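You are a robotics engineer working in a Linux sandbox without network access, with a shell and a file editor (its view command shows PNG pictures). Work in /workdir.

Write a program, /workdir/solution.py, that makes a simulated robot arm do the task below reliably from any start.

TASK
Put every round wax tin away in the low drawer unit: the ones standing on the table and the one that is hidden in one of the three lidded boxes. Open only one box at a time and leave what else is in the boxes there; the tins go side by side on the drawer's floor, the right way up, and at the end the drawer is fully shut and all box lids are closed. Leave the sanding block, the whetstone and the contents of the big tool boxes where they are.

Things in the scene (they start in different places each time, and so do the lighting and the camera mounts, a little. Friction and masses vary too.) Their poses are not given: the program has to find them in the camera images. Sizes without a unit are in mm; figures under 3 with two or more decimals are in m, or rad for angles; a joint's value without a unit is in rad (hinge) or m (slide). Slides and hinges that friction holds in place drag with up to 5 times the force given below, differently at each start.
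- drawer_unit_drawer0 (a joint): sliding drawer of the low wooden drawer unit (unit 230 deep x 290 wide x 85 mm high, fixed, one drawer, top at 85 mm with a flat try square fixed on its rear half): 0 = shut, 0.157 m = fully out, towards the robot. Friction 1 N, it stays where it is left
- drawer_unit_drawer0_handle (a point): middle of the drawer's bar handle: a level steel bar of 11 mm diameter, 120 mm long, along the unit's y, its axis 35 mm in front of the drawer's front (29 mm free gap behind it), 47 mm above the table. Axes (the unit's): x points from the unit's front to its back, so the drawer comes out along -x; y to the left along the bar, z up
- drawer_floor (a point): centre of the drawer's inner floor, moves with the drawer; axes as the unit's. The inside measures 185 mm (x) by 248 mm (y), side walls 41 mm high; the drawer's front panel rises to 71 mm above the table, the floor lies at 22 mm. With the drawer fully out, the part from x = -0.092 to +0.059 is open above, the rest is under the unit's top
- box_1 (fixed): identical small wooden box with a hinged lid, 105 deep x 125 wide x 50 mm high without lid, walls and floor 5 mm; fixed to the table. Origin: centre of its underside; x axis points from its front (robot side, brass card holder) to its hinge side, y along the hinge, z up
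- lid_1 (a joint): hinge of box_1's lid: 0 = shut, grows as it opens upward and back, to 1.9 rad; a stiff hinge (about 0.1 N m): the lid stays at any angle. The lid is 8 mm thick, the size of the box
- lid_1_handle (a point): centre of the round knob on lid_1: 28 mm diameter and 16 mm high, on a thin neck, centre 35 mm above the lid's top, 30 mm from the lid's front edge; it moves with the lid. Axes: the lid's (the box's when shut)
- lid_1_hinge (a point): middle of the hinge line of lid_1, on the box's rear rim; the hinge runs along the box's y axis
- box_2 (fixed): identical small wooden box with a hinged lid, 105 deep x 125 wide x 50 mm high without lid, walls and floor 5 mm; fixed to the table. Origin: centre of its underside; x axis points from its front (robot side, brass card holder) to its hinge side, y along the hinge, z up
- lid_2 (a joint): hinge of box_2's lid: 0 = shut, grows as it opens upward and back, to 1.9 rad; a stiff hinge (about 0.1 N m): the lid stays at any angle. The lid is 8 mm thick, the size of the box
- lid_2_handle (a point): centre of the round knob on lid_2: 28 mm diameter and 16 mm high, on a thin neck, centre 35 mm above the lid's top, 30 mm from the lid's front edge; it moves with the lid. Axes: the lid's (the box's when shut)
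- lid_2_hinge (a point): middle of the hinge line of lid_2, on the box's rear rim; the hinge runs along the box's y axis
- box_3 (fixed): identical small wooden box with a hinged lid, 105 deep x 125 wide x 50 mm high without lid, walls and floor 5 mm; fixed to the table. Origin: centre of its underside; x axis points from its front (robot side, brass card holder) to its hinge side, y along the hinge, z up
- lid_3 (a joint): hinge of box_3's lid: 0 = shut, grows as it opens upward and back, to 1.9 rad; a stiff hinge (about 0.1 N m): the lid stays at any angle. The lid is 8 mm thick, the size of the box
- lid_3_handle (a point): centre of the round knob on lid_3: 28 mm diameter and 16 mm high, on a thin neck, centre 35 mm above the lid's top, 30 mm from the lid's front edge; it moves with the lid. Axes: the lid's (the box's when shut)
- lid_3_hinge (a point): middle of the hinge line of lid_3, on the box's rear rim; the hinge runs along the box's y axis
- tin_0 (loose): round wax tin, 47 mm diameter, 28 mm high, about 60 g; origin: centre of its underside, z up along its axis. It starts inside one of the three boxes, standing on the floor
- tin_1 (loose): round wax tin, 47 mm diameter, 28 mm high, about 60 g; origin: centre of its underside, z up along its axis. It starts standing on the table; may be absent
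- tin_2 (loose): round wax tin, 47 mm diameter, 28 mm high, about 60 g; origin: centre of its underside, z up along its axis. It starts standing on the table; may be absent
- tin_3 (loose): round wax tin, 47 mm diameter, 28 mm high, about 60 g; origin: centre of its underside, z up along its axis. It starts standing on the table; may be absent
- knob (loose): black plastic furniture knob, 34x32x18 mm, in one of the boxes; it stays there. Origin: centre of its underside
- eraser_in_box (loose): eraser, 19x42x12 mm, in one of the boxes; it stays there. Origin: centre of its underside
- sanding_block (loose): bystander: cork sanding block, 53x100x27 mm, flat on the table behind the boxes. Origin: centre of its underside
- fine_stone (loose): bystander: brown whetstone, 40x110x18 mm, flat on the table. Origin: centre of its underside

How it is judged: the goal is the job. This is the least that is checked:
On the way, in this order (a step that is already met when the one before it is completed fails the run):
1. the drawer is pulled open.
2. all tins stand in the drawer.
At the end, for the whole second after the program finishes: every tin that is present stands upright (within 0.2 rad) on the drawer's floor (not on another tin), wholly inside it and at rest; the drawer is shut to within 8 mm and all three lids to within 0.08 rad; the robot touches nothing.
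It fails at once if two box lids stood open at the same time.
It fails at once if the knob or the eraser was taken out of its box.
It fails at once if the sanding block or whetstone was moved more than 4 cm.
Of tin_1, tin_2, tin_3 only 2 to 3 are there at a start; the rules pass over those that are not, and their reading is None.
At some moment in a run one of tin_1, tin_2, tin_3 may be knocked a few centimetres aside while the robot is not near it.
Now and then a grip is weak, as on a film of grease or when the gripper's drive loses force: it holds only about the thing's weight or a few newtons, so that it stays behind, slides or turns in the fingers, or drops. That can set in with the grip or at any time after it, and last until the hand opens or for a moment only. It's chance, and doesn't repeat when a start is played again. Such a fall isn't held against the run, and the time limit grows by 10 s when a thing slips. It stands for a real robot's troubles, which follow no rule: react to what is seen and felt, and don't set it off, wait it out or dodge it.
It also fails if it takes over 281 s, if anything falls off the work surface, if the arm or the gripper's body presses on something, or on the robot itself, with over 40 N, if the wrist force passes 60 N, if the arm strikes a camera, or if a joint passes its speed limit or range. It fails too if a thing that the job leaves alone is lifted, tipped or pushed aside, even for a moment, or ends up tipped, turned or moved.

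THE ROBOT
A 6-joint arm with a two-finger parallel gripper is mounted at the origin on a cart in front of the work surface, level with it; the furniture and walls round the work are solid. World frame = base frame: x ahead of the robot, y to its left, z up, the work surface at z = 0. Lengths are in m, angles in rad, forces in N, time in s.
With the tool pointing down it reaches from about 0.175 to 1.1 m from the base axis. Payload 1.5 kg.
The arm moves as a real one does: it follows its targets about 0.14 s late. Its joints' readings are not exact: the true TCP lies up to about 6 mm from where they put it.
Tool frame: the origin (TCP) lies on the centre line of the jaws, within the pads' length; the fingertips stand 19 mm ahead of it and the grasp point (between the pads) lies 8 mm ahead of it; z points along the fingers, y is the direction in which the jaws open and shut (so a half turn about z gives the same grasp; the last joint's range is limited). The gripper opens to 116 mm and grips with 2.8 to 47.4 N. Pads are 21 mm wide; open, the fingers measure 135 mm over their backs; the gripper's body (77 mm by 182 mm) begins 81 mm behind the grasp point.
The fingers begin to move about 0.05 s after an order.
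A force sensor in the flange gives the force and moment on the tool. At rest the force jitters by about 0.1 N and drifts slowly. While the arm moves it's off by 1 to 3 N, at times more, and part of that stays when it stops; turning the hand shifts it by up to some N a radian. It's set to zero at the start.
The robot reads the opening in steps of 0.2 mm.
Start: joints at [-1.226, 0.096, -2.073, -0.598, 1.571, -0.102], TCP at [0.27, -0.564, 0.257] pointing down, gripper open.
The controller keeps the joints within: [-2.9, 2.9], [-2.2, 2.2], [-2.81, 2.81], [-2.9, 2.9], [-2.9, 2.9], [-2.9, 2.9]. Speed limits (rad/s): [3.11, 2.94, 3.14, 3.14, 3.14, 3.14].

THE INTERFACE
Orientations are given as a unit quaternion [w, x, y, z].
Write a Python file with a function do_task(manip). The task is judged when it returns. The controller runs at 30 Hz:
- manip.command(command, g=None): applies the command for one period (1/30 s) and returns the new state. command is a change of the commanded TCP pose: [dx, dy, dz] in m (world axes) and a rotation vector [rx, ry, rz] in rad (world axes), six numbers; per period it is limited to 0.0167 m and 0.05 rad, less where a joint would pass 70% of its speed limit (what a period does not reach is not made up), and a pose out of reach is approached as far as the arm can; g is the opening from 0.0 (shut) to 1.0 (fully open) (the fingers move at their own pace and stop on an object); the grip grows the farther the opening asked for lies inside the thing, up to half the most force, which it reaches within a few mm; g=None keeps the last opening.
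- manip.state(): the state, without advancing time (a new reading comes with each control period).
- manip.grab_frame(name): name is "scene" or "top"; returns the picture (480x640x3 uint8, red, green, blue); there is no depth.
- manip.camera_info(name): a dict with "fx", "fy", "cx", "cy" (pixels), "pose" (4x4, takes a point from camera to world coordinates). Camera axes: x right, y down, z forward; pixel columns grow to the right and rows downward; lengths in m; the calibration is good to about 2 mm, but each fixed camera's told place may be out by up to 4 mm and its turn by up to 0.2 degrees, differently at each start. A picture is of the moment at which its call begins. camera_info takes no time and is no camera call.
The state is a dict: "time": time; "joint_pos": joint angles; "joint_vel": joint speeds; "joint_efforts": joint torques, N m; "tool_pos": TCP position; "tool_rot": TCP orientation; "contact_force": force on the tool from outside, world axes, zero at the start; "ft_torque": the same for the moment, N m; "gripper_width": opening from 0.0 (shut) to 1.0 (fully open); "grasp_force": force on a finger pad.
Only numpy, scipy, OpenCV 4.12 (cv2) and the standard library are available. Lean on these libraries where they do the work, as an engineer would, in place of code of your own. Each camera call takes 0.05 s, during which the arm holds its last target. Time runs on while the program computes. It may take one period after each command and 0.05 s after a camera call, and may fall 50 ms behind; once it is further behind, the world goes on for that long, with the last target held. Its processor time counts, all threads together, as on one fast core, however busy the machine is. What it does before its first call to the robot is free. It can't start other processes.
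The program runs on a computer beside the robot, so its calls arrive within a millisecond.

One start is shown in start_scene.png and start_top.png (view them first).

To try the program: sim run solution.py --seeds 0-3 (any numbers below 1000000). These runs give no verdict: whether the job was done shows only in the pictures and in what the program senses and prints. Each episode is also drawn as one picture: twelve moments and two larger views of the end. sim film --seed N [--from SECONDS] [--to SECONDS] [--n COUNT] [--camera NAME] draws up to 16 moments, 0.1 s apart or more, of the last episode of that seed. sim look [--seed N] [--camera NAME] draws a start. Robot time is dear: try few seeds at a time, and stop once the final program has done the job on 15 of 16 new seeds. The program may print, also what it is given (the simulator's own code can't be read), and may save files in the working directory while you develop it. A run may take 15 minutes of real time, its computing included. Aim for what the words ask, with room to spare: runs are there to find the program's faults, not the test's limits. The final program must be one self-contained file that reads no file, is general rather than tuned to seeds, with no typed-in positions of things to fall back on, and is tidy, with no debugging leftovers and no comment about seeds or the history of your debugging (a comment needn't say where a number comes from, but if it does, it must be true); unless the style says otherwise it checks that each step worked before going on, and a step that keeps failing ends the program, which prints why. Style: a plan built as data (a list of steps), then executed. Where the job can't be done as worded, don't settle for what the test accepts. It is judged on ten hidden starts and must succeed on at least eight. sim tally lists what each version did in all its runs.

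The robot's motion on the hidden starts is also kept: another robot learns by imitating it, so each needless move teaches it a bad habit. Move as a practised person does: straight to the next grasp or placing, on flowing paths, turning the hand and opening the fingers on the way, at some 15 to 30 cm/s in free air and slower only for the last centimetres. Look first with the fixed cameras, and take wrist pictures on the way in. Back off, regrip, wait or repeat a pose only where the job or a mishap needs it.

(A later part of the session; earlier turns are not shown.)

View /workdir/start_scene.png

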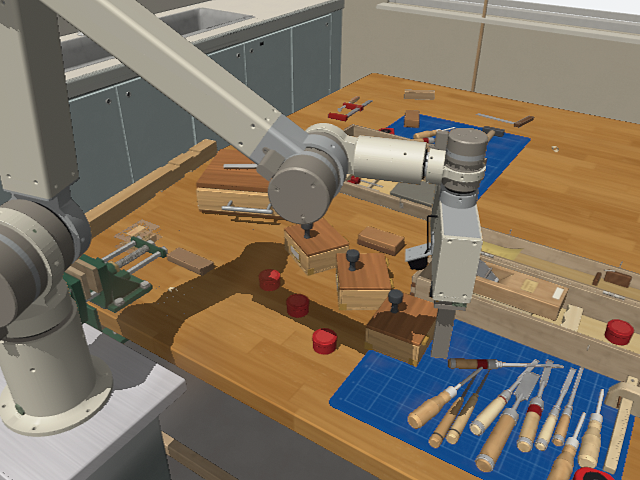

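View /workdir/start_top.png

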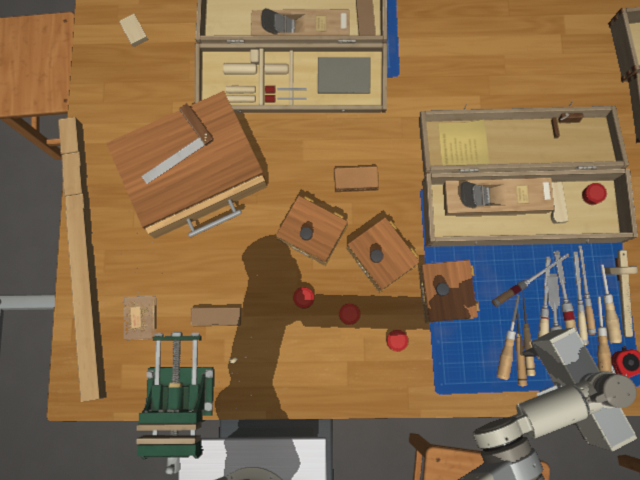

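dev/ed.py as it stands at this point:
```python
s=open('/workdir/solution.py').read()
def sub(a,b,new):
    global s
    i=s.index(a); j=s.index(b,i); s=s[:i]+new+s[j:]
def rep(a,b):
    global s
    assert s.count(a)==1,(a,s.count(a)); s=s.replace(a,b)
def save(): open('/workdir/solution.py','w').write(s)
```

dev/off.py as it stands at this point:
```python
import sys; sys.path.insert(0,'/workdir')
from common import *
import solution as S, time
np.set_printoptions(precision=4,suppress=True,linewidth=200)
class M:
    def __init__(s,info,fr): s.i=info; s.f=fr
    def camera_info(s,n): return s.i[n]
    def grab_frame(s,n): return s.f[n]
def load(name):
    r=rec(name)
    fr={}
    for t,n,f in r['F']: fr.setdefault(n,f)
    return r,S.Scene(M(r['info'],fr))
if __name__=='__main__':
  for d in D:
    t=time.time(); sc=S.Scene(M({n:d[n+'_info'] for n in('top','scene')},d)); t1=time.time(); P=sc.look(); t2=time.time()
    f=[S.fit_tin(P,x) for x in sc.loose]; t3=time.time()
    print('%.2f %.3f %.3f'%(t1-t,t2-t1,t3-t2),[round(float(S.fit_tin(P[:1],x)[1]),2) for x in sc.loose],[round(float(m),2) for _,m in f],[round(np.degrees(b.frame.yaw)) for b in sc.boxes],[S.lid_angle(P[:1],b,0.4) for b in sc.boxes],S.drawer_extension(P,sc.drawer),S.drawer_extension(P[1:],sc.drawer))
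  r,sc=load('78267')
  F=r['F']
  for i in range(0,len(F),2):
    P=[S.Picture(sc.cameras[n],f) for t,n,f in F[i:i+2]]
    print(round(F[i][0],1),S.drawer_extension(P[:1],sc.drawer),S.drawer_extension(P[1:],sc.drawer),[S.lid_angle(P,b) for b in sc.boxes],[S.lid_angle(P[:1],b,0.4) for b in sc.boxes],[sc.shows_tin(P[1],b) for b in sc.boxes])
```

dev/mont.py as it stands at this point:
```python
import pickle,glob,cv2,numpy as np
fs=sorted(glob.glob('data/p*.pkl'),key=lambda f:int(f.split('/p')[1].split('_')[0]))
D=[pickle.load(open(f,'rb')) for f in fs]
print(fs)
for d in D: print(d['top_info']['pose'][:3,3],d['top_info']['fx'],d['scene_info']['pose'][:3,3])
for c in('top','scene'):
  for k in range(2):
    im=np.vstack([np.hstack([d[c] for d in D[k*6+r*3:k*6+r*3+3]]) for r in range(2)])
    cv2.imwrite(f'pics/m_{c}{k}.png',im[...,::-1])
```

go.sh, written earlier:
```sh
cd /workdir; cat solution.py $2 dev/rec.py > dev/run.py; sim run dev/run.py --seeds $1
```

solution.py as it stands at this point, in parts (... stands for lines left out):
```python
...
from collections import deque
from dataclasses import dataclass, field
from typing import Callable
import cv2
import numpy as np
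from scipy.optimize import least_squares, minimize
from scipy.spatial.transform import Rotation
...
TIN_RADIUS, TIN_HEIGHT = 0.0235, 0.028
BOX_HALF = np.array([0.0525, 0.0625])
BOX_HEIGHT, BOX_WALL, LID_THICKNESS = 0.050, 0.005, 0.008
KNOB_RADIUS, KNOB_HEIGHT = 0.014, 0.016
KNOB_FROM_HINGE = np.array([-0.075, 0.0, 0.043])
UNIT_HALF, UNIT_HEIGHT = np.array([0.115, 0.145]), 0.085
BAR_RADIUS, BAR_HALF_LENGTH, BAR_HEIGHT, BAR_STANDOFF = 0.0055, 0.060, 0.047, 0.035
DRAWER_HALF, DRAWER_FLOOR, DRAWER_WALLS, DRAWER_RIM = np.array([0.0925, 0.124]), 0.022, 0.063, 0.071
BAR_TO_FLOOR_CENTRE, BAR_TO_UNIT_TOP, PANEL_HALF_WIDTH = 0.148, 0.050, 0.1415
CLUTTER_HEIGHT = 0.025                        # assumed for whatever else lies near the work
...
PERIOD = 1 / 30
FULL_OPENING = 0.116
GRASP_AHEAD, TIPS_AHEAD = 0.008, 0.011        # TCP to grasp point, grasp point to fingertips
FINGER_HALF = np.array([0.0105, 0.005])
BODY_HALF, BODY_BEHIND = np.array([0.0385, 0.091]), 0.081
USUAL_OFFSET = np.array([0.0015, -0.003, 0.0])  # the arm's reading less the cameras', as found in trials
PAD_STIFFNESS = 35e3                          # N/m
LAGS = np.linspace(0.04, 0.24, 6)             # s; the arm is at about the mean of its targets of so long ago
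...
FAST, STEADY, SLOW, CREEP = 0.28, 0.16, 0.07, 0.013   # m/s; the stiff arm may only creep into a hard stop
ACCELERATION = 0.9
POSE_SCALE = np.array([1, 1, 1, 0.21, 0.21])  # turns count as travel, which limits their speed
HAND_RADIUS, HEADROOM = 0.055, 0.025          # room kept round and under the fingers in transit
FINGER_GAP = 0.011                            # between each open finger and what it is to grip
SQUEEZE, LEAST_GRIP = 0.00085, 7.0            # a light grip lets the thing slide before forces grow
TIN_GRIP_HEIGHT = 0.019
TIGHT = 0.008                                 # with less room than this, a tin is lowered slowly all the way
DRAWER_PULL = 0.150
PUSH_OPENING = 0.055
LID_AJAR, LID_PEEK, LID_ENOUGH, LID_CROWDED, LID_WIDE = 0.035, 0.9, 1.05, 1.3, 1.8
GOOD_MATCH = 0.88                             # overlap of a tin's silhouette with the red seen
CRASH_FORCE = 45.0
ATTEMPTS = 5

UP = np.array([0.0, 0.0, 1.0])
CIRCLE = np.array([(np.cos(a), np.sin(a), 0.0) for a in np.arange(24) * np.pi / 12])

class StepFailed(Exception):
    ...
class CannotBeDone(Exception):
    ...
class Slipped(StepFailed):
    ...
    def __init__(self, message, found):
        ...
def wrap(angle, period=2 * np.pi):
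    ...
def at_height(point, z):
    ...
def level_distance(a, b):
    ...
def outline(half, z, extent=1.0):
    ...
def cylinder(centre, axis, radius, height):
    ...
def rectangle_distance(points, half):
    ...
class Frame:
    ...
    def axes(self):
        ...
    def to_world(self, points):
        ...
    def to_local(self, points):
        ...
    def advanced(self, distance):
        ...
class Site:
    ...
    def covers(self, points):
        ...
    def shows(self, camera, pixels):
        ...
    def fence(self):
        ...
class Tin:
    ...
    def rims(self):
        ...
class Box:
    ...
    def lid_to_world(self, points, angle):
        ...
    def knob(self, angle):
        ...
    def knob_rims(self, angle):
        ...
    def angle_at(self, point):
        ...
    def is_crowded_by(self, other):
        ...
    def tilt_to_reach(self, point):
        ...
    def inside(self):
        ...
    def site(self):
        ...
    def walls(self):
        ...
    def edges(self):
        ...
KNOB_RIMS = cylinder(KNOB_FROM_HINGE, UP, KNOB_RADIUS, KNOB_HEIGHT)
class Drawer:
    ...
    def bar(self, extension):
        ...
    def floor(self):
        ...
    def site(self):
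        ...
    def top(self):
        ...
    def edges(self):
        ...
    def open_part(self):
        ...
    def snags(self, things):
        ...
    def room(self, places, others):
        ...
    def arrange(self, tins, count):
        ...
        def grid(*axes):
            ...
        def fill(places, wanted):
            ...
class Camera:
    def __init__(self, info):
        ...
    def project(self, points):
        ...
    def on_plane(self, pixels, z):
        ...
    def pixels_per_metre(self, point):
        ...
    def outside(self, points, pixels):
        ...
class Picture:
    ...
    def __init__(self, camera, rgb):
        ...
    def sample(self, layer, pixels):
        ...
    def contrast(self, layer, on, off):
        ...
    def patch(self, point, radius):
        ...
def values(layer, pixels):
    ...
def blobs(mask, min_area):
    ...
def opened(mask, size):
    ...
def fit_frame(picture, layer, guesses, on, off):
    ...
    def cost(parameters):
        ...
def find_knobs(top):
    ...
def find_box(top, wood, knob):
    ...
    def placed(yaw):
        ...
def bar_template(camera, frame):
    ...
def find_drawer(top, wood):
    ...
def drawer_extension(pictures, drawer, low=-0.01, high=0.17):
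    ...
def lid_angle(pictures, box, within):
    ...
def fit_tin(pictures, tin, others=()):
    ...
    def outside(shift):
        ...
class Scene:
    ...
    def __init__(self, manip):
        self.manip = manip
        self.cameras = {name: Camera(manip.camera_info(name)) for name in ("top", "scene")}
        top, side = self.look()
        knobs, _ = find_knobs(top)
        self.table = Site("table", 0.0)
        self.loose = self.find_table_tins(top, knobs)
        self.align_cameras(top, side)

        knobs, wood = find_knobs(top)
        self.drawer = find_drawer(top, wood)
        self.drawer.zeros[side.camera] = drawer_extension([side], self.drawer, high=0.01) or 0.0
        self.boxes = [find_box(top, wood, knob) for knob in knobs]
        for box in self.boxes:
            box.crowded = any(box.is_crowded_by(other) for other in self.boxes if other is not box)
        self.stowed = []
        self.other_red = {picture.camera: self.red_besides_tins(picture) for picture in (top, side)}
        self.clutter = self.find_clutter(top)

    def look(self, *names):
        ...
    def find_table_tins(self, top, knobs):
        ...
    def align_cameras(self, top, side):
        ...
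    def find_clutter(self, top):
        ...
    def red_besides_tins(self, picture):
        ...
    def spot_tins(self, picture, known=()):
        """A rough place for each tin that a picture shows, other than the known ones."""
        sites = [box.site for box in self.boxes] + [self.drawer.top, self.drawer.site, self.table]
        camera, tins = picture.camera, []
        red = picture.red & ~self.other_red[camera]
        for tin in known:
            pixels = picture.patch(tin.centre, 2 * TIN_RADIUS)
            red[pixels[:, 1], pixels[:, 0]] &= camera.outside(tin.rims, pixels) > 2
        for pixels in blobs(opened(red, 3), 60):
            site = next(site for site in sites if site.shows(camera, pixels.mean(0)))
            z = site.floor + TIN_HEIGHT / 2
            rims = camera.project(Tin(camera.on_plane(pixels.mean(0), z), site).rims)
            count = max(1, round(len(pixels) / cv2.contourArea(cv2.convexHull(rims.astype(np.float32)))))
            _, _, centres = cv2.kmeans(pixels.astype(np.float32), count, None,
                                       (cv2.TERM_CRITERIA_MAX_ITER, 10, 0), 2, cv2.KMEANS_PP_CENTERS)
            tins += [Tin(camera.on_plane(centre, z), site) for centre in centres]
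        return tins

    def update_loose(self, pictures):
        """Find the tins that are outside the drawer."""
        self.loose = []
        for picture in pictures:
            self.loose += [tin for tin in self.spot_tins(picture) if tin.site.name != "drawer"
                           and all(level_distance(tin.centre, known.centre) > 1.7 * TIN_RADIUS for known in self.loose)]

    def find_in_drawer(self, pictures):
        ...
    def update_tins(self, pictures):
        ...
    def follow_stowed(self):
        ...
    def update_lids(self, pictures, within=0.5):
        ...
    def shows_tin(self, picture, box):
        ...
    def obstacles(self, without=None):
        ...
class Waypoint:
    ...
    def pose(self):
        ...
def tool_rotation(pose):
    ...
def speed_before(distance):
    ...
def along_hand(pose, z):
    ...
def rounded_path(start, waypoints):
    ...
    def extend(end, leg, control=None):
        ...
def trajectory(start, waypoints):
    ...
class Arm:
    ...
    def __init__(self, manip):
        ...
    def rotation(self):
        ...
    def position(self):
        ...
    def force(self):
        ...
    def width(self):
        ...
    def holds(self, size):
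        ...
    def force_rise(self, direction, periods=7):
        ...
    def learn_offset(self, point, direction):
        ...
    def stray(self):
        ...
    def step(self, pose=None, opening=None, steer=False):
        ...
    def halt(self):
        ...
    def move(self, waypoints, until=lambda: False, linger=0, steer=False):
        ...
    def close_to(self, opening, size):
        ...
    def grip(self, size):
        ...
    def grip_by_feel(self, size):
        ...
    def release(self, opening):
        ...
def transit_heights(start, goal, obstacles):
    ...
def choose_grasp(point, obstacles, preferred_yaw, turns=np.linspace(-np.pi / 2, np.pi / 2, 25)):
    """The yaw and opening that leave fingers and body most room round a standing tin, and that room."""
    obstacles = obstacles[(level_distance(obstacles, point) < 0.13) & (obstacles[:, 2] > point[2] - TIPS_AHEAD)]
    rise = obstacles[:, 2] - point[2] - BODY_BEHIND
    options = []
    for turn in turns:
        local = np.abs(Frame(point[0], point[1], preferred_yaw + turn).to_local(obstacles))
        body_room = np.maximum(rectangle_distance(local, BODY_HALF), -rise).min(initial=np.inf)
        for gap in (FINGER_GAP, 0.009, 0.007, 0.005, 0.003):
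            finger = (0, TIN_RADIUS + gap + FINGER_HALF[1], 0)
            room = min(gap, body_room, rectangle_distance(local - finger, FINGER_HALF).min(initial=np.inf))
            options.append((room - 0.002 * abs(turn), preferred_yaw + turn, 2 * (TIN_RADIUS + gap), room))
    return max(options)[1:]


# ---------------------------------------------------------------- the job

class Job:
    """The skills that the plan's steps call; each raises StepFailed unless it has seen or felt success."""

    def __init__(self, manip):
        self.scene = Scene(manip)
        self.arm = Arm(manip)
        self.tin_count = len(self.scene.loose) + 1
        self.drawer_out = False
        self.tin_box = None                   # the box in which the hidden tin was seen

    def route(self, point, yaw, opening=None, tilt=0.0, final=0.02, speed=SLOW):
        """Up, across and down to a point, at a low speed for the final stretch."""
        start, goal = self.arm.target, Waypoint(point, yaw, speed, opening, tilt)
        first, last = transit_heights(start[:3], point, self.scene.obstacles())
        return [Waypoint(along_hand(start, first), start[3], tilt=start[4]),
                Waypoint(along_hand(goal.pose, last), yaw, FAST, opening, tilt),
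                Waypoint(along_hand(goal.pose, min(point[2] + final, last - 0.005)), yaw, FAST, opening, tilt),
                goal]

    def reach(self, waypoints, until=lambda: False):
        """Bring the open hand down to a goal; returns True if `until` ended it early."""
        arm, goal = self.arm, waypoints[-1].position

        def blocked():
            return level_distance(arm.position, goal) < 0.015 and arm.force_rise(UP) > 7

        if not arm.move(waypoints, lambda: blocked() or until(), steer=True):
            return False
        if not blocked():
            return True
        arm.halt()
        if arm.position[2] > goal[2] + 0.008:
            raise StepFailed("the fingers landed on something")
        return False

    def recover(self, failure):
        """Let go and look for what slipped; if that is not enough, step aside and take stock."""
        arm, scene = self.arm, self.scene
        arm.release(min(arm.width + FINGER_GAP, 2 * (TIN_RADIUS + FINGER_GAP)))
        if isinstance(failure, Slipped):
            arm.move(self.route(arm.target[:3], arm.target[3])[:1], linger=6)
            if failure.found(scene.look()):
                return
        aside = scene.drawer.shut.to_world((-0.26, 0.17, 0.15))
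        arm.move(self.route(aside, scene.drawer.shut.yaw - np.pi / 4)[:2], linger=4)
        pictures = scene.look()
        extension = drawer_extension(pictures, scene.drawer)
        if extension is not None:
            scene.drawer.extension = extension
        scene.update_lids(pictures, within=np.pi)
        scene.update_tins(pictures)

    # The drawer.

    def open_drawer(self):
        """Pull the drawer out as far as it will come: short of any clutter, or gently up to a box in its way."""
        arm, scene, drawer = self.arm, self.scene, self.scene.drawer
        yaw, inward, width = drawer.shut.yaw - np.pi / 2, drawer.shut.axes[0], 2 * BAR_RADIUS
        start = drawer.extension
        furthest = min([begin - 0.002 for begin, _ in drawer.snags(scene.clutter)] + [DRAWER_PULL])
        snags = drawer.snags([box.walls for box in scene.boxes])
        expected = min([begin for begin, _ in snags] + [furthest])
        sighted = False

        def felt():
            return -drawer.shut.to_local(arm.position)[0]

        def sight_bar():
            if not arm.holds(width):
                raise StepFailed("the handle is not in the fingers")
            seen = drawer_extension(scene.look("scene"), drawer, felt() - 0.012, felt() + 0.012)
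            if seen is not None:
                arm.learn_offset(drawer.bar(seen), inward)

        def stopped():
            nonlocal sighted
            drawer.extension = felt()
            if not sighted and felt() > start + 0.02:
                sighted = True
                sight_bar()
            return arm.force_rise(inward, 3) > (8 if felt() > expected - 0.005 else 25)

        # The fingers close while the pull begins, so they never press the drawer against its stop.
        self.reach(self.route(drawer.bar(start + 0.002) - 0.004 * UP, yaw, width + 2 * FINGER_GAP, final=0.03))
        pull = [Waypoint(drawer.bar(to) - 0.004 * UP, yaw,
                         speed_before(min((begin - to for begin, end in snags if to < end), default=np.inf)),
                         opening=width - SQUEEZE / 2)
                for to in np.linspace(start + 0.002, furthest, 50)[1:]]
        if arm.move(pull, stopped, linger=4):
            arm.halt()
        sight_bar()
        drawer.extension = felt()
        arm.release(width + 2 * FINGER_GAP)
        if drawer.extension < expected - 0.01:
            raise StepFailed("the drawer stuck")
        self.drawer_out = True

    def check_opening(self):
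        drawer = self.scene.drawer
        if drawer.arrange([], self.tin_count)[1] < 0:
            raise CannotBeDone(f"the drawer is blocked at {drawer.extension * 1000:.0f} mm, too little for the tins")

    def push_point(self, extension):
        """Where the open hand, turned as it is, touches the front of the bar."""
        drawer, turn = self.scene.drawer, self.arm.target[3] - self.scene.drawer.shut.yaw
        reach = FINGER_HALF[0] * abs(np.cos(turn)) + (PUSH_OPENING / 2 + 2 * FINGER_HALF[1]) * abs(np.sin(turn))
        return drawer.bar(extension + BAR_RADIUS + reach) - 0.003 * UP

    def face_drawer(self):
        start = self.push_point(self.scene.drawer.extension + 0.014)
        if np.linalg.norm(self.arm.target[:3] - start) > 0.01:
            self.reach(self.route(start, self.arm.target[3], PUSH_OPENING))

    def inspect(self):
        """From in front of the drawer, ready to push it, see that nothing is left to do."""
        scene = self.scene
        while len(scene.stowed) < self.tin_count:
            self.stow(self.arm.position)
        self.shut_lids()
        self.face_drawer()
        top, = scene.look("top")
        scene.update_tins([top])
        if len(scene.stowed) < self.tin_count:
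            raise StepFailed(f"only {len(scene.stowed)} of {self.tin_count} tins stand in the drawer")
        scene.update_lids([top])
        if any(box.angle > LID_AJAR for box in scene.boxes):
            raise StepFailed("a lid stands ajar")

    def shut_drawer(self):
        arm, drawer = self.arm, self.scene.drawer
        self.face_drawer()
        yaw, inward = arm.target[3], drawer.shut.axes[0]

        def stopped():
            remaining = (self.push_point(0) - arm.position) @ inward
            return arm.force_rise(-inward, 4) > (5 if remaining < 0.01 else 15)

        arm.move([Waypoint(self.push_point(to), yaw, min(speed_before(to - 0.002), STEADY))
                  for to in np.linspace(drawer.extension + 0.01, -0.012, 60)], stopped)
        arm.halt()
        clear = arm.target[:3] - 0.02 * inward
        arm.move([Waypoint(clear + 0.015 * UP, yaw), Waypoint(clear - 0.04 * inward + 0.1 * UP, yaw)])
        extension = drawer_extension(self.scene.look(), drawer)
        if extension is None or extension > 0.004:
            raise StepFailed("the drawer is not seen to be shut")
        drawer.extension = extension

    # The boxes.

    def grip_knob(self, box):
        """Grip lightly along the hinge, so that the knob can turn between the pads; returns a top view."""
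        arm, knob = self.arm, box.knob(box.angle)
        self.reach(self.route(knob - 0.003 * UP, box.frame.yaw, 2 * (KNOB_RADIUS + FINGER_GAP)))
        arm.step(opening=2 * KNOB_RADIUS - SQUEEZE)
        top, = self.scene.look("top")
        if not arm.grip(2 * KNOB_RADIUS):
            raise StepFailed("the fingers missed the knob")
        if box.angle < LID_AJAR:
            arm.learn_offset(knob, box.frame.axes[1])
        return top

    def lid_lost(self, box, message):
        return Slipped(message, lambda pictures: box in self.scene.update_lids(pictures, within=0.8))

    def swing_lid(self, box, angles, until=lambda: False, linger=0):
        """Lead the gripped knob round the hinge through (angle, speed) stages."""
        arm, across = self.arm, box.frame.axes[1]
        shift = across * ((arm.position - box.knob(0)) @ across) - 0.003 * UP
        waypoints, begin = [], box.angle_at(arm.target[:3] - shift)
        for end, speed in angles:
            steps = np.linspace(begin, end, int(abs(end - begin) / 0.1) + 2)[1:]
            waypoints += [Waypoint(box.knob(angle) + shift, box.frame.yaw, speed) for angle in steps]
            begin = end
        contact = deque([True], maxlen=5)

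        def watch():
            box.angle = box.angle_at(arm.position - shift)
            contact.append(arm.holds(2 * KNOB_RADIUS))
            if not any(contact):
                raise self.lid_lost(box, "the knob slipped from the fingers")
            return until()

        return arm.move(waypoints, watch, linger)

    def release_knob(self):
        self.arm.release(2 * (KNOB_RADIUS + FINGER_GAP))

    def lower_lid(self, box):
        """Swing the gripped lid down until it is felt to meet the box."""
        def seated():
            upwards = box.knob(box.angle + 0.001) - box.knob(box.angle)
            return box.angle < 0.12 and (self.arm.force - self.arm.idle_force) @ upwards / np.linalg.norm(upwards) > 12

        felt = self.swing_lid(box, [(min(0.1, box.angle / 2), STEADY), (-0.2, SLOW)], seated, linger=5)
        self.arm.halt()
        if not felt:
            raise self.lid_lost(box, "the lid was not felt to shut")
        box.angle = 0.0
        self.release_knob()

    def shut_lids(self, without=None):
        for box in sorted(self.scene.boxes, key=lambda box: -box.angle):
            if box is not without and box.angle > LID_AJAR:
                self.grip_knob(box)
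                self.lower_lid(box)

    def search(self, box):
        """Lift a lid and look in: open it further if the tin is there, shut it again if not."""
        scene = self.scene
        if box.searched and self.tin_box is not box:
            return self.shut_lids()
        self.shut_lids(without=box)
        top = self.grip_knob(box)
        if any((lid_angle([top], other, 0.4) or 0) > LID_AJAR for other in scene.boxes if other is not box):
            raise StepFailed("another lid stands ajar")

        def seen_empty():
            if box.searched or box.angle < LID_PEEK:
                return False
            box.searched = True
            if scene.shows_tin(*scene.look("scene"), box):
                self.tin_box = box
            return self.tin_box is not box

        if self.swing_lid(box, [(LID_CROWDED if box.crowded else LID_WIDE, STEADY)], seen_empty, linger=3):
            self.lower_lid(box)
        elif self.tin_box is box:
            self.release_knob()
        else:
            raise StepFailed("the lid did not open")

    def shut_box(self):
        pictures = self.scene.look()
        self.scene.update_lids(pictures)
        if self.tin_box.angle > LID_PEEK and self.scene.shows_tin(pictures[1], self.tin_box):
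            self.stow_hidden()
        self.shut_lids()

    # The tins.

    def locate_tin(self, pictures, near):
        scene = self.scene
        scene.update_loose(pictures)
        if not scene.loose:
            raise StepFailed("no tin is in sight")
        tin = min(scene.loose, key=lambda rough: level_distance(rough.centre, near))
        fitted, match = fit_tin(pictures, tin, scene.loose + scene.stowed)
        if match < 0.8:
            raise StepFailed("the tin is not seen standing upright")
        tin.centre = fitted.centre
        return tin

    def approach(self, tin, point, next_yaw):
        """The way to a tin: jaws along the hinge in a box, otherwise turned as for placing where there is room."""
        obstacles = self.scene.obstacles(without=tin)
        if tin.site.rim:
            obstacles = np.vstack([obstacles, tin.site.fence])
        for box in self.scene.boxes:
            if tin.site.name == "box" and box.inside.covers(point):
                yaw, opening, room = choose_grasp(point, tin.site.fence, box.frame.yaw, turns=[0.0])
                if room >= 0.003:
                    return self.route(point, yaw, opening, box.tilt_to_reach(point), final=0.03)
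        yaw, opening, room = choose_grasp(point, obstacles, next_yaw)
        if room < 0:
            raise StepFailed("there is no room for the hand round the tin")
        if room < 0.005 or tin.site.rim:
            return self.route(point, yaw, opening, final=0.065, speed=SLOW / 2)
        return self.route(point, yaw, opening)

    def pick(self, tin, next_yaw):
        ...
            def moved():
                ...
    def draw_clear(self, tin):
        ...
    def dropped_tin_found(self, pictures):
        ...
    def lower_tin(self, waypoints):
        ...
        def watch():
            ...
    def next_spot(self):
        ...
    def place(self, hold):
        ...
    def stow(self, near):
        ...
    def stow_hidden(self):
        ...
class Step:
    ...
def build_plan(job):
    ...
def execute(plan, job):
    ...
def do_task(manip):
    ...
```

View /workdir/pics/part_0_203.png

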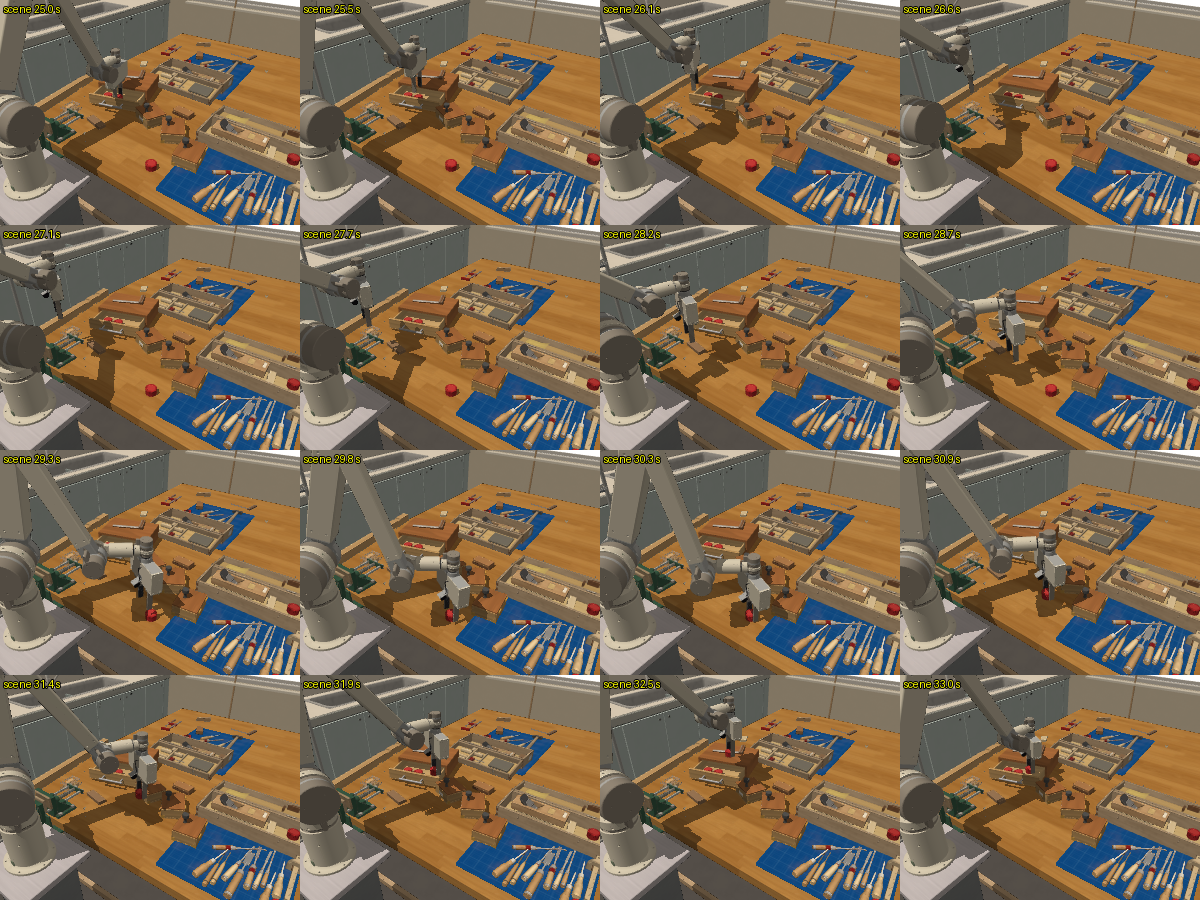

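```bash
cd /workdir; cat > dev/l2.py <<'EOF'
_ulo=Scene.update_loose
def _ul3(s,P):
    _ulo(s,P); print('   loose',[(t.site.name,t.centre.round(3),s.drawer.floor.to_local(t.centre)[:2].round(3)) for t in s.loose])
Scene.update_loose=_ul3
EOF
cat dev/log.py dev/l2.py > dev/li.py; bash dev/go.sh 203 dev/li.py
```

```text
seed 203: ran (40.02 s, 0.05 s of it while the program computed)
  peaks (forces smoothed over 0.04 s; joint_speed as a share of its limit): {'wrist_N': 27.2, 'joint_speed': 0.38}
  printed:
      0.00 /workdir/data/s86566.pkl
      0.00    snags [[ 99.211 112.374]]
      4.18    resid -1.0 offset [ 0.637 -3.257  0.   ]
      5.43    resid 1.5 offset [ 1.729 -2.932  0.   ]
      5.62    ext 103.3
      5.62 open the drawer: done
      5.62 check the opening: done
      7.97    resid -2.3 offset [ 1.937 -5.285  0.   ]
      9.42 search box 1: done
      9.42    lids [(1.77, None, ''), (0.0, 0.01, ''), (0.0, 0.0, '')]
      9.42    loose [('table', array([ 0.417, -0.194,  0.014]), array([-0.32 , -0.225])), ('table', array([ 0.368, -0.317,  0.014]), array([-0.402, -0.329])), ('box', array([ 0.603, -0.124,  0.019]), array([-0.122, -0.211]))]
      9.42    grasp [ 0.593 -0.132  0.024] turn 0.00 open 0.065
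     11.78    spot [-0.044  0.062 -1.571] room 15.0 ext 103.3 hold [ 3.696 -0.     1.159] tilt 0.00
     14.62 put the hidden tin away: done
     14.62    lids [(1.77, 1.75, ''), (0.01, 0.01, ''), (0.0, 0.0, '')]
     19.40 shut the box: done
     19.40    loose [('table', array([ 0.414, -0.205,  0.014]), array([-0.326, -0.235])), ('table', array([ 0.325, -0.323,  0.014]), array([-0.445, -0.323])), ('table', array([ 0.974, -0.021,  0.014]), array([ 0.264, -0.219]))]
     19.40    grasp [ 0.416 -0.193  0.019] turn 0.00 open 0.069
     21.68    drawer [array([-44.,  62.])] fallen [] known [array([-45.,  62.])]
     21.97    spot [-0.044  0.    -1.571] room 15.0 ext 103.3 hold [ 2.005  0.    -0.138] tilt 0.00
     24.80 put tin 2 away: done
     24.80    loose [('table', array([ 0.325, -0.323,  0.014]), array([-0.445, -0.323])), ('table', array([ 0.975, -0.021,  0.014]), array([ 0.264, -0.219]))]
     24.80 put tin 3 away: attempt 1 failed, the tin is not seen standing upright
     26.97    loose [('table', array([ 0.325, -0.324,  0.014]), array([-0.449, -0.323])), ('table', array([ 0.974, -0.021,  0.014]), array([ 0.26 , -0.219]))]
     26.97    drawer [array([-46.,   0.]), array([-46.,  62.])] fallen [] known [array([-48.,  62.]), array([-47.,   1.])]
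     26.97    loose [('table', array([ 0.325, -0.324,  0.014]), array([-0.449, -0.323])), ('table', array([ 0.976, -0.02 ,  0.014]), array([ 0.262, -0.218]))]
     26.97    grasp [ 0.325 -0.323  0.019] turn 0.00 open 0.069
     29.88    drawer [array([-46.,   0.]), array([-46.,  62.])] fallen [] known [array([-46.,   0.]), array([-46.,  62.])]
     30.20    spot [-0.045 -0.067 -0.785] room 16.1 ext 100.0 hold [-2.869  0.    -1.762] tilt 0.00
     33.67 put tin 3 away: done
     35.40    loose []
     35.40    drawer [array([-46., -65.]), array([-45.,  -0.]), array([-45.,  62.])] fallen [] known [array([-46.,   0.]), array([-46.,  62.]), array([-45., -66.])]
     35.40 inspect the work: done
     38.52 shut the drawer: done
     38.52 all tins are put away
seed 203 drawn, picture: /workdir/pics/film_51_203.png
1 run
```

```bash
cd /workdir/dev; python3 - <<'EOF'
from ed import *
rep('''GOOD_MATCH = 0.88 ''','''STRAY_DISTANCE = 0.22                         # red things further than this from the work are not its tins
GOOD_MATCH = 0.88 ''')
rep('''        self.stowed = []
        self.other_red''','''        self.stowed = []
        self.landmarks = [self.drawer.bar(0), *(box.knob(0) for box in self.boxes), *(tin.centre for tin in self.loose)]
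        self.other_red''')
rep('''for centre in centres]
        return tins
''','''for centre in centres]
        return [tin for tin in tins if level_distance(self.landmarks, tin.centre).min() < STRAY_DISTANCE]
''')
rep('''            self.loose += [tin for tin in self.spot_tins(picture) if tin.site.name != "drawer"
''','''            self.loose += [tin for tin in self.spot_tins(picture, self.stowed) if tin.site.name != "drawer"
''')
sub('''    def locate_tin''','''    def approach''','''    def locate_tin(self, pictures, near):
        """The upright tin outside the drawer that is nearest to a point."""
        scene = self.scene
        scene.update_loose(pictures)
        for tin in sorted(scene.loose, key=lambda rough: level_distance(rough.centre, near)):
            fitted, match = fit_tin(pictures, tin, scene.loose + scene.stowed)
            if match > 0.8:
                tin.centre = fitted.centre
                return tin
        raise StepFailed("no tin is seen standing upright" if scene.loose else "no tin is in sight")

''')
sub('''    def shut_box''','''    # The tins.''','''    def box_holds_tin(self):
        top, side = self.scene.look()
        self.scene.update_lids([top, side])
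        return self.tin_box.angle > LID_PEEK and self.scene.shows_tin(side, self.tin_box)

    def shut_box(self):
        while self.box_holds_tin():
            self.stow_hidden()
        self.shut_lids()

''')
rep('''        scene = self.scene
        spots, room = scene.drawer.arrange(scene.stowed, self.tin_count - len(scene.stowed))
''','''        scene = self.scene
        spots, room = scene.drawer.arrange(scene.stowed, max(self.tin_count - len(scene.stowed), 1))
''')
save()
EOF
cat > t10.py <<'EOF'
from off import *
r,sc=load('86566'); F=r['F']
sc.drawer.extension=0.103
for i in range(len(F)-1):
    if F[i][1]=='top' and F[i+1][1]=='scene' and F[i+1][0]-F[i][0]<0.12 and F[i][0]>18:
        P=[S.Picture(sc.cameras[n],f) for t,n,f in F[i:i+2]]
        sc.update_loose(P); print(round(F[i][0],1),[(t.site.name,t.centre.round(3)) for t in sc.loose])
EOF
python3 t10.py; cd ..; awk 'length>120{print FILENAME":"FNR": "length}' solution.py; sim run solution.py --seeds 204-207
```

```text
19.4 [('table', array([ 0.414, -0.205,  0.014])), ('table', array([ 0.325, -0.323,  0.014]))]
24.8 [('table', array([ 0.325, -0.323,  0.014]))]
27.0 [('table', array([ 0.325, -0.324,  0.014]))]
27.0 [('table', array([ 0.325, -0.324,  0.014]))]
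38.5 []
38.5 []
seed 204: ran (43.22 s, 0.08 s of it while the program computed)
  peaks (forces smoothed over 0.04 s; joint_speed as a share of its limit): {'wrist_N': 36.84, 'joint_speed': 0.27}
  printed:
    open the drawer: done
    check the opening: done
    search box 1: done
    search box 2: done
    put the hidden tin away: done
    shut the box: done
    put tin 2 away: done
    put tin 3 away: done
    inspect the work: done
    shut the drawer: done
    all tins are put away
seed 205: ran (45.84 s, 0.07 s of it while the program computed)
  peaks (forces smoothed over 0.04 s; joint_speed as a share of its limit): {'wrist_N': 28.47, 'joint_speed': 0.37}
  printed:
    open the drawer: done
    check the opening: done
    search box 1: done
    search box 2: done
    search box 3: done
    put the hidden tin away: done
    shut the box: done
    put tin 2 away: done
    put tin 3 away: done
    inspect the work: done
    shut the drawer: done
    all tins are put away
seed 206: ran (46.49 s, 0.09 s of it while the program computed)
  peaks (forces smoothed over 0.04 s; joint_speed as a share of its limit): {'wrist_N': 34.24, 'joint_speed': 0.36}
  printed:
    open the drawer: done
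    check the opening: done
    search box 1: done
    search box 2: done
    put the hidden tin away: done
    shut the box: done
    put tin 2 away: done
    put tin 3 away: done
    put tin 4 away: done
    inspect the work: done
    shut the drawer: done
    all tins are put away
seed 207: ran (37.2 s, 0.07 s of it while the program computed)
  peaks (forces smoothed over 0.04 s; joint_speed as a share of its limit): {'wrist_N': 28.3, 'joint_speed': 0.33}
  printed:
    open the drawer: done
    check the opening: done
    search box 1: done
    put the hidden tin away: done
    shut the box: done
    put tin 2 away: done
    put tin 3 away: done
    inspect the work: done
    shut the drawer: done
    all tins are put away
seed 204 drawn, picture: /workdir/pics/film_55_204.png
seed 205 drawn, picture: /workdir/pics/film_55_205.png
seed 206 drawn, picture: /workdir/pics/film_55_206.png
seed 207 drawn, picture: /workdir/pics/film_55_207.png
4 run
```

```bash
cd /workdir; sim run solution.py --seeds 208-213 | grep -vE ': done$'; cat > dev/mont.py <<'EOF'
import sys,glob,cv2,numpy as np,os
rows=[]
for s in sys.argv[1:]:
    f=max(glob.glob(f'/workdir/pics/film_*_{s}.png'),key=os.path.getmtime); im=cv2.imread(f)
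    a=cv2.resize(im[450+40:450+190,300+40:300+240],(400,300),interpolation=cv2.INTER_CUBIC)
    b=cv2.resize(im[450+40:450+190,600+40:600+240],(400,300),interpolation=cv2.INTER_CUBIC)
    c=im[675+70:675+370,60:460]; d=im[675+100:675+400,700:1100]
    r=np.hstack([a,b,c,d]); cv2.putText(r,s,(5,25),0,0.9,(255,255,255),2); rows.append(r)
cv2.imwrite('/workdir/pics/mont.png',np.vstack(rows))
EOF
python3 dev/mont.py 204 205 206 207 208; cp pics/mont.png pics/mont1.png;  python3 dev/mont.py 209 210 211 212 213
```

```text
seed 208: ran (42.88 s, 0.09 s of it while the program computed)
  peaks (forces smoothed over 0.04 s; joint_speed as a share of its limit): {'wrist_N': 31.54, 'joint_speed': 0.36}
  printed:
    all tins are put away
seed 209: ran (46.83 s, 0.1 s of it while the program computed)
  peaks (forces smoothed over 0.04 s; joint_speed as a share of its limit): {'wrist_N': 31.09, 'joint_speed': 0.38}
  printed:
    all tins are put away
seed 210: ran (46.11 s, 0.11 s of it while the program computed)
  peaks (forces smoothed over 0.04 s; joint_speed as a share of its limit): {'wrist_N': 28.96, 'joint_speed': 0.37}
  printed:
    shut the drawer: attempt 1 failed, the drawer is not seen to be shut
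    all tins are put away
seed 211: ran (41.83 s, 0.09 s of it while the program computed)
  peaks (forces smoothed over 0.04 s; joint_speed as a share of its limit): {'wrist_N': 26.87, 'joint_speed': 0.38}
  printed:
    all tins are put away
seed 212: ran (47.07 s, 0.1 s of it while the program computed)
  peaks (forces smoothed over 0.04 s; joint_speed as a share of its limit): {'wrist_N': 33.19, 'joint_speed': 0.38}
  printed:
    all tins are put away
seed 213: ran (57.37 s, 0.13 s of it while the program computed)
  peaks (forces smoothed over 0.04 s; joint_speed as a share of its limit): {'wrist_N': 30.14, 'joint_speed': 0.41}
  printed:
    shut the drawer: attempt 1 failed, the drawer is not seen to be shut
    all tins are put away
seed 208 drawn, picture: /workdir/pics/film_61_208.png
seed 209 drawn, picture: /workdir/pics/film_61_209.png
seed 210 drawn, picture: /workdir/pics/film_61_210.png
seed 211 drawn, picture: /workdir/pics/film_61_211.png
seed 212 drawn, picture: /workdir/pics/film_61_212.png
seed 213 drawn, picture: /workdir/pics/film_61_213.png
6 run
```

View /workdir/pics/mont1.png

View /workdir/pics/mont.png

```bash
cd /workdir; sim film --seed 210 --from 39 --to 46 --n 16 --camera top; sim film --seed 213 --from 49 --to 57 --n 16 --camera scene
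```

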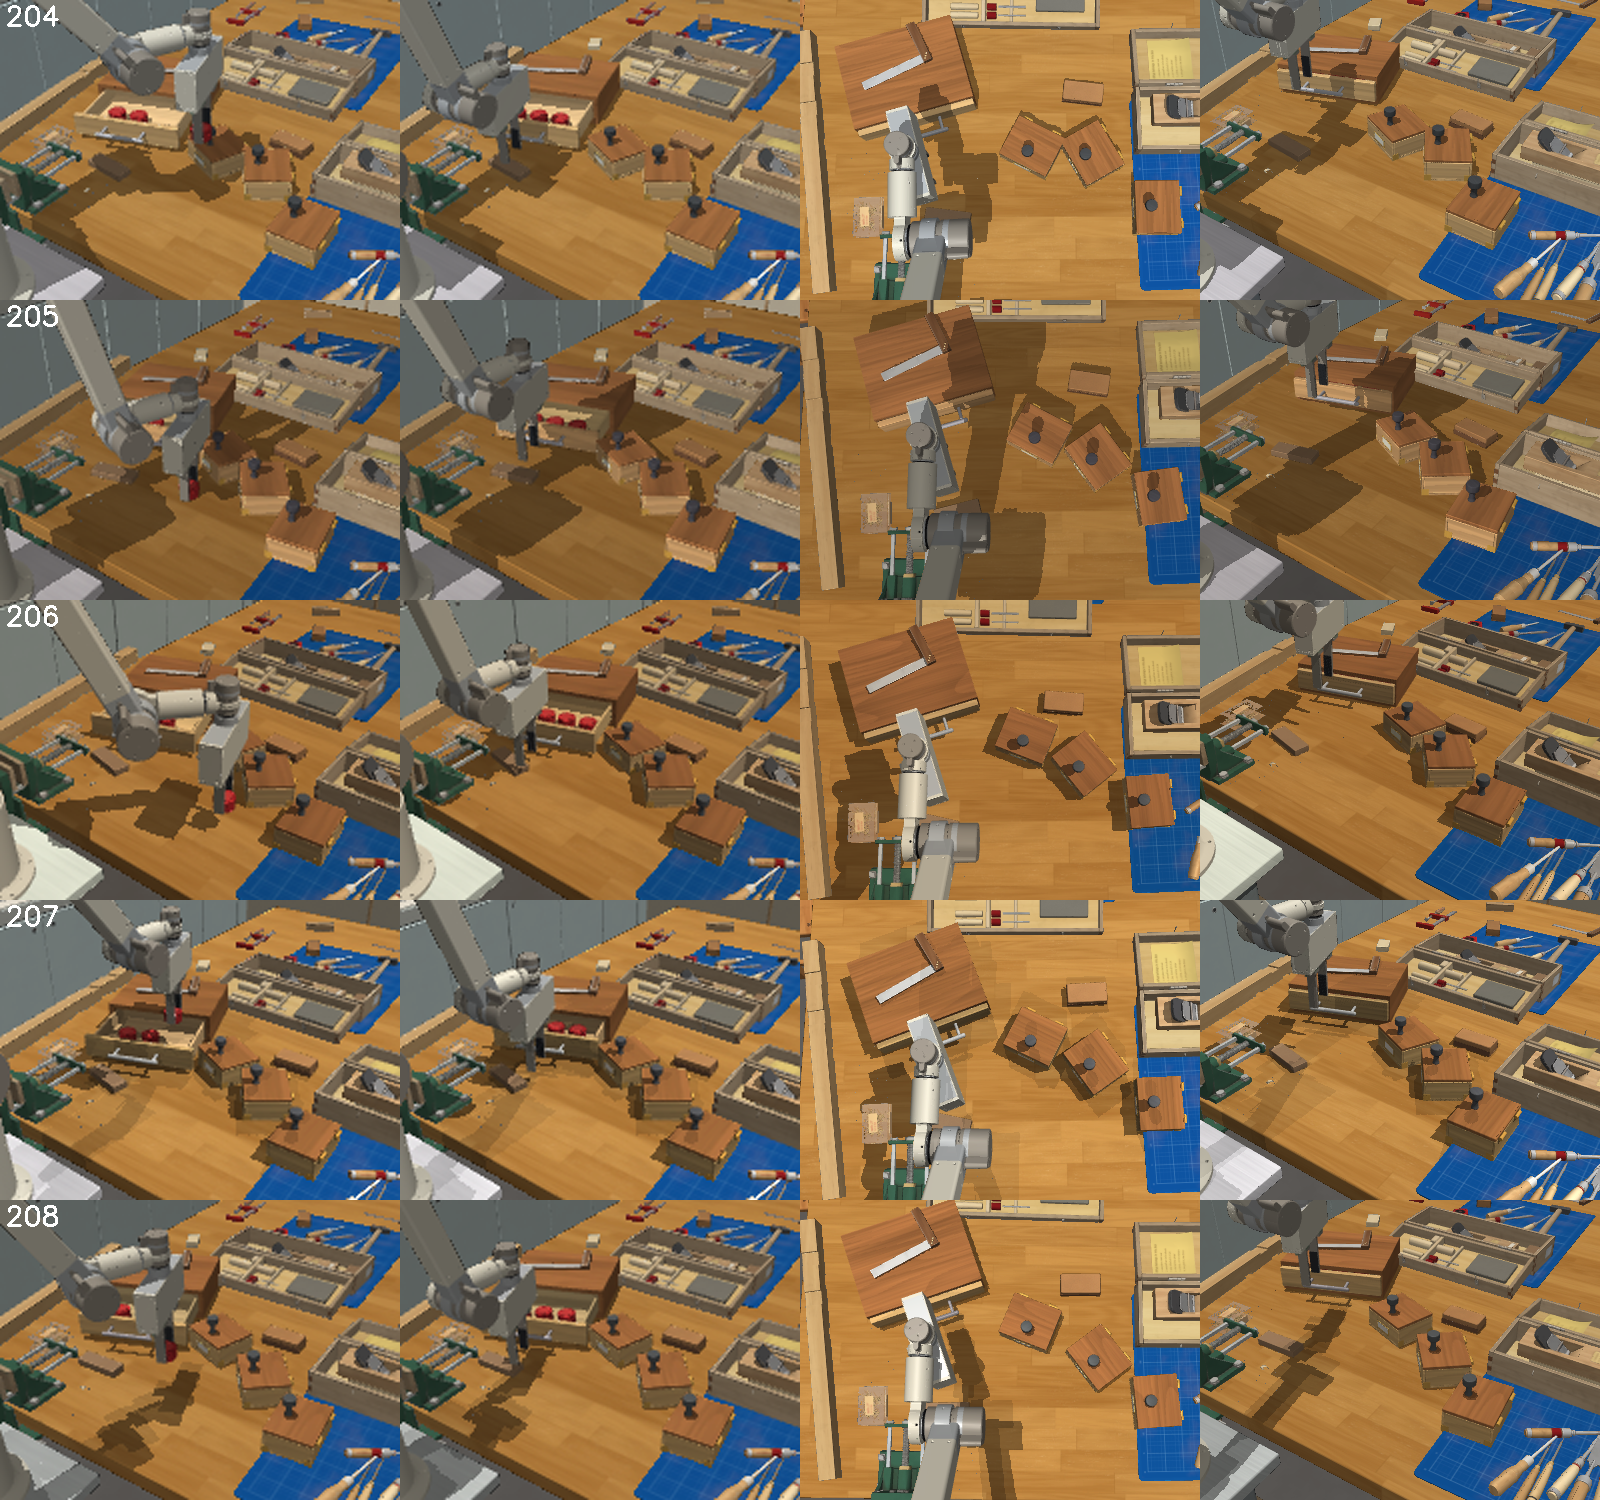

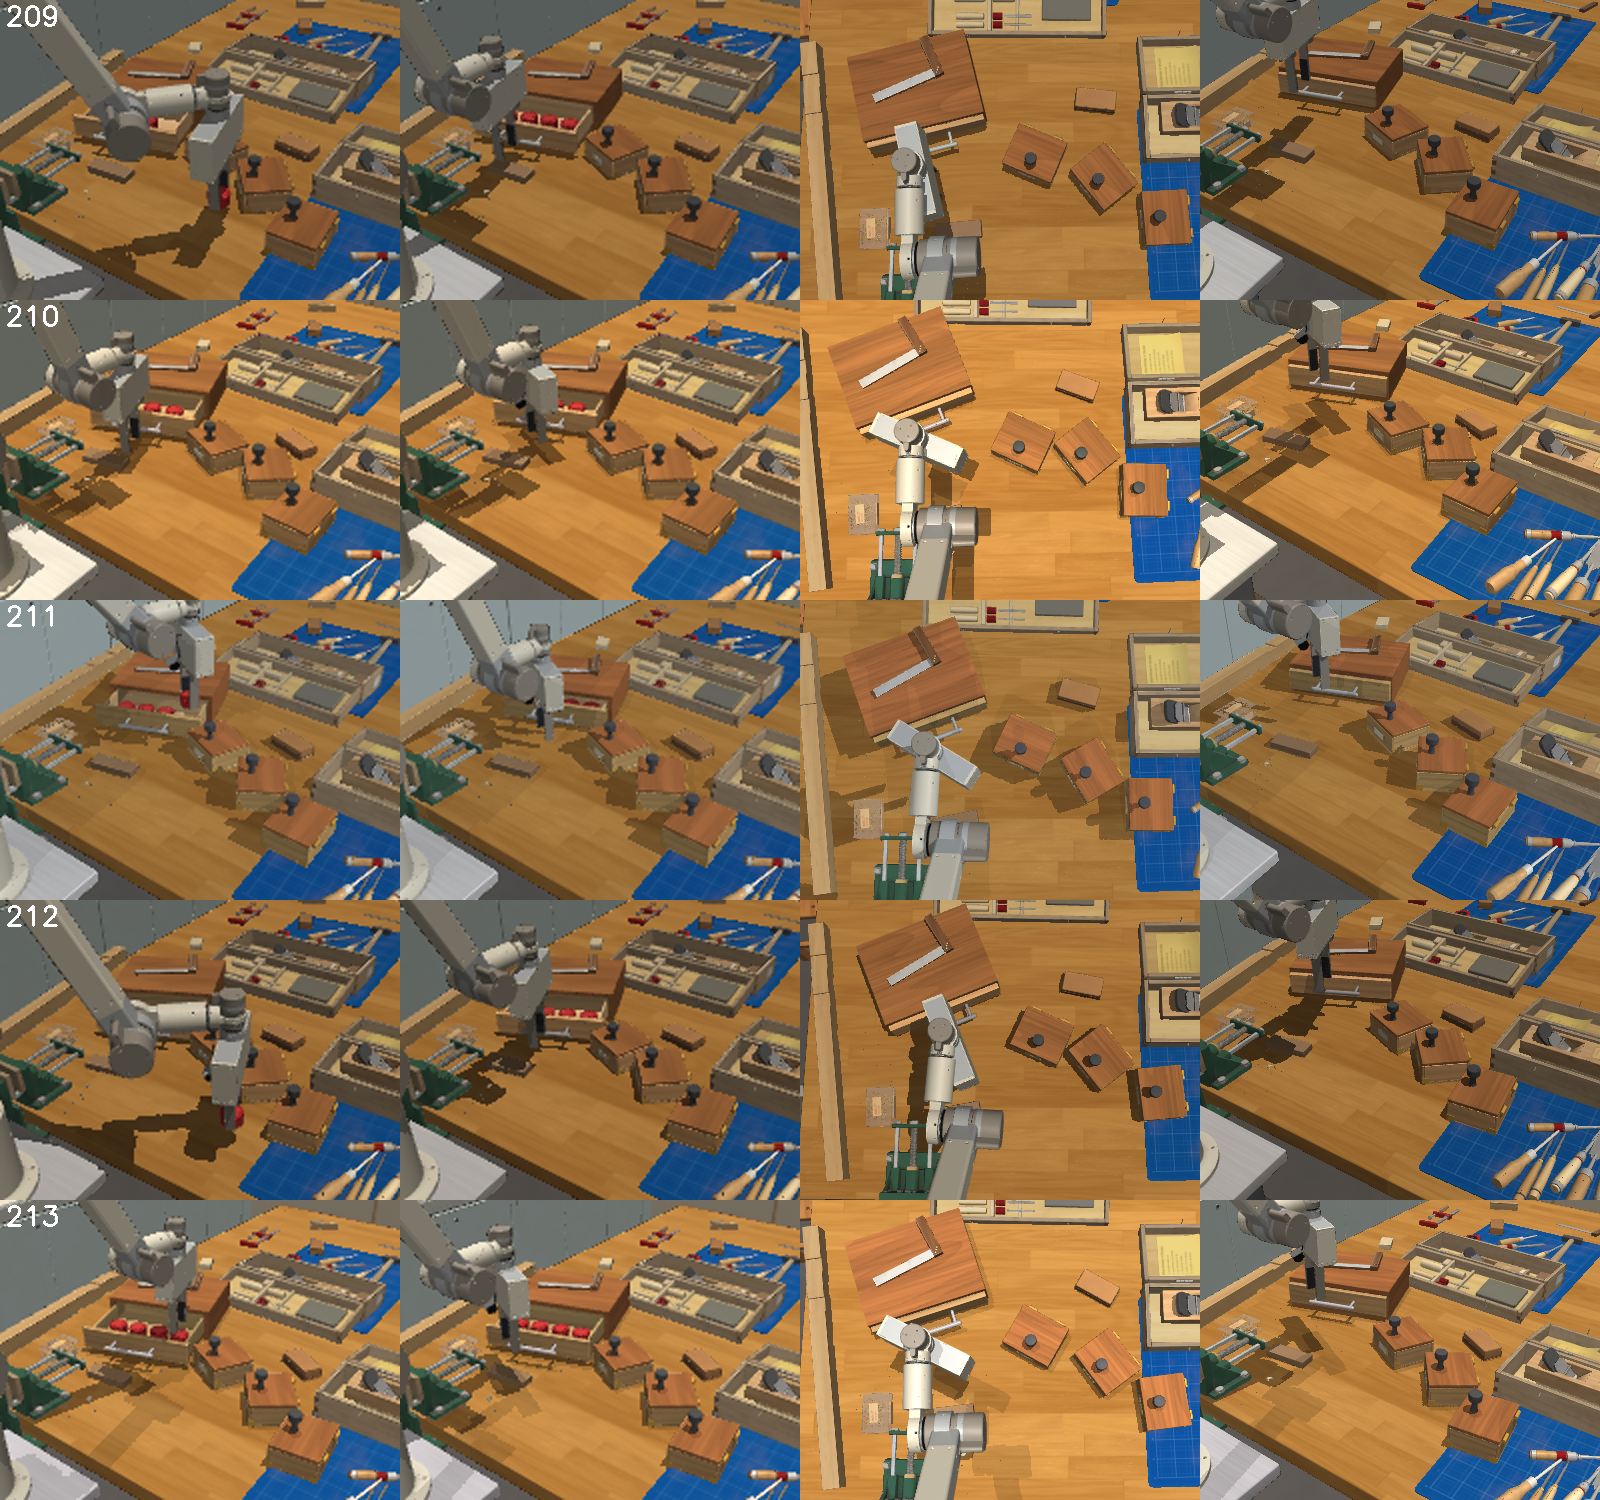

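```text
picture: /workdir/pics/part_1_210.png
picture: /workdir/pics/part_2_213.png
```

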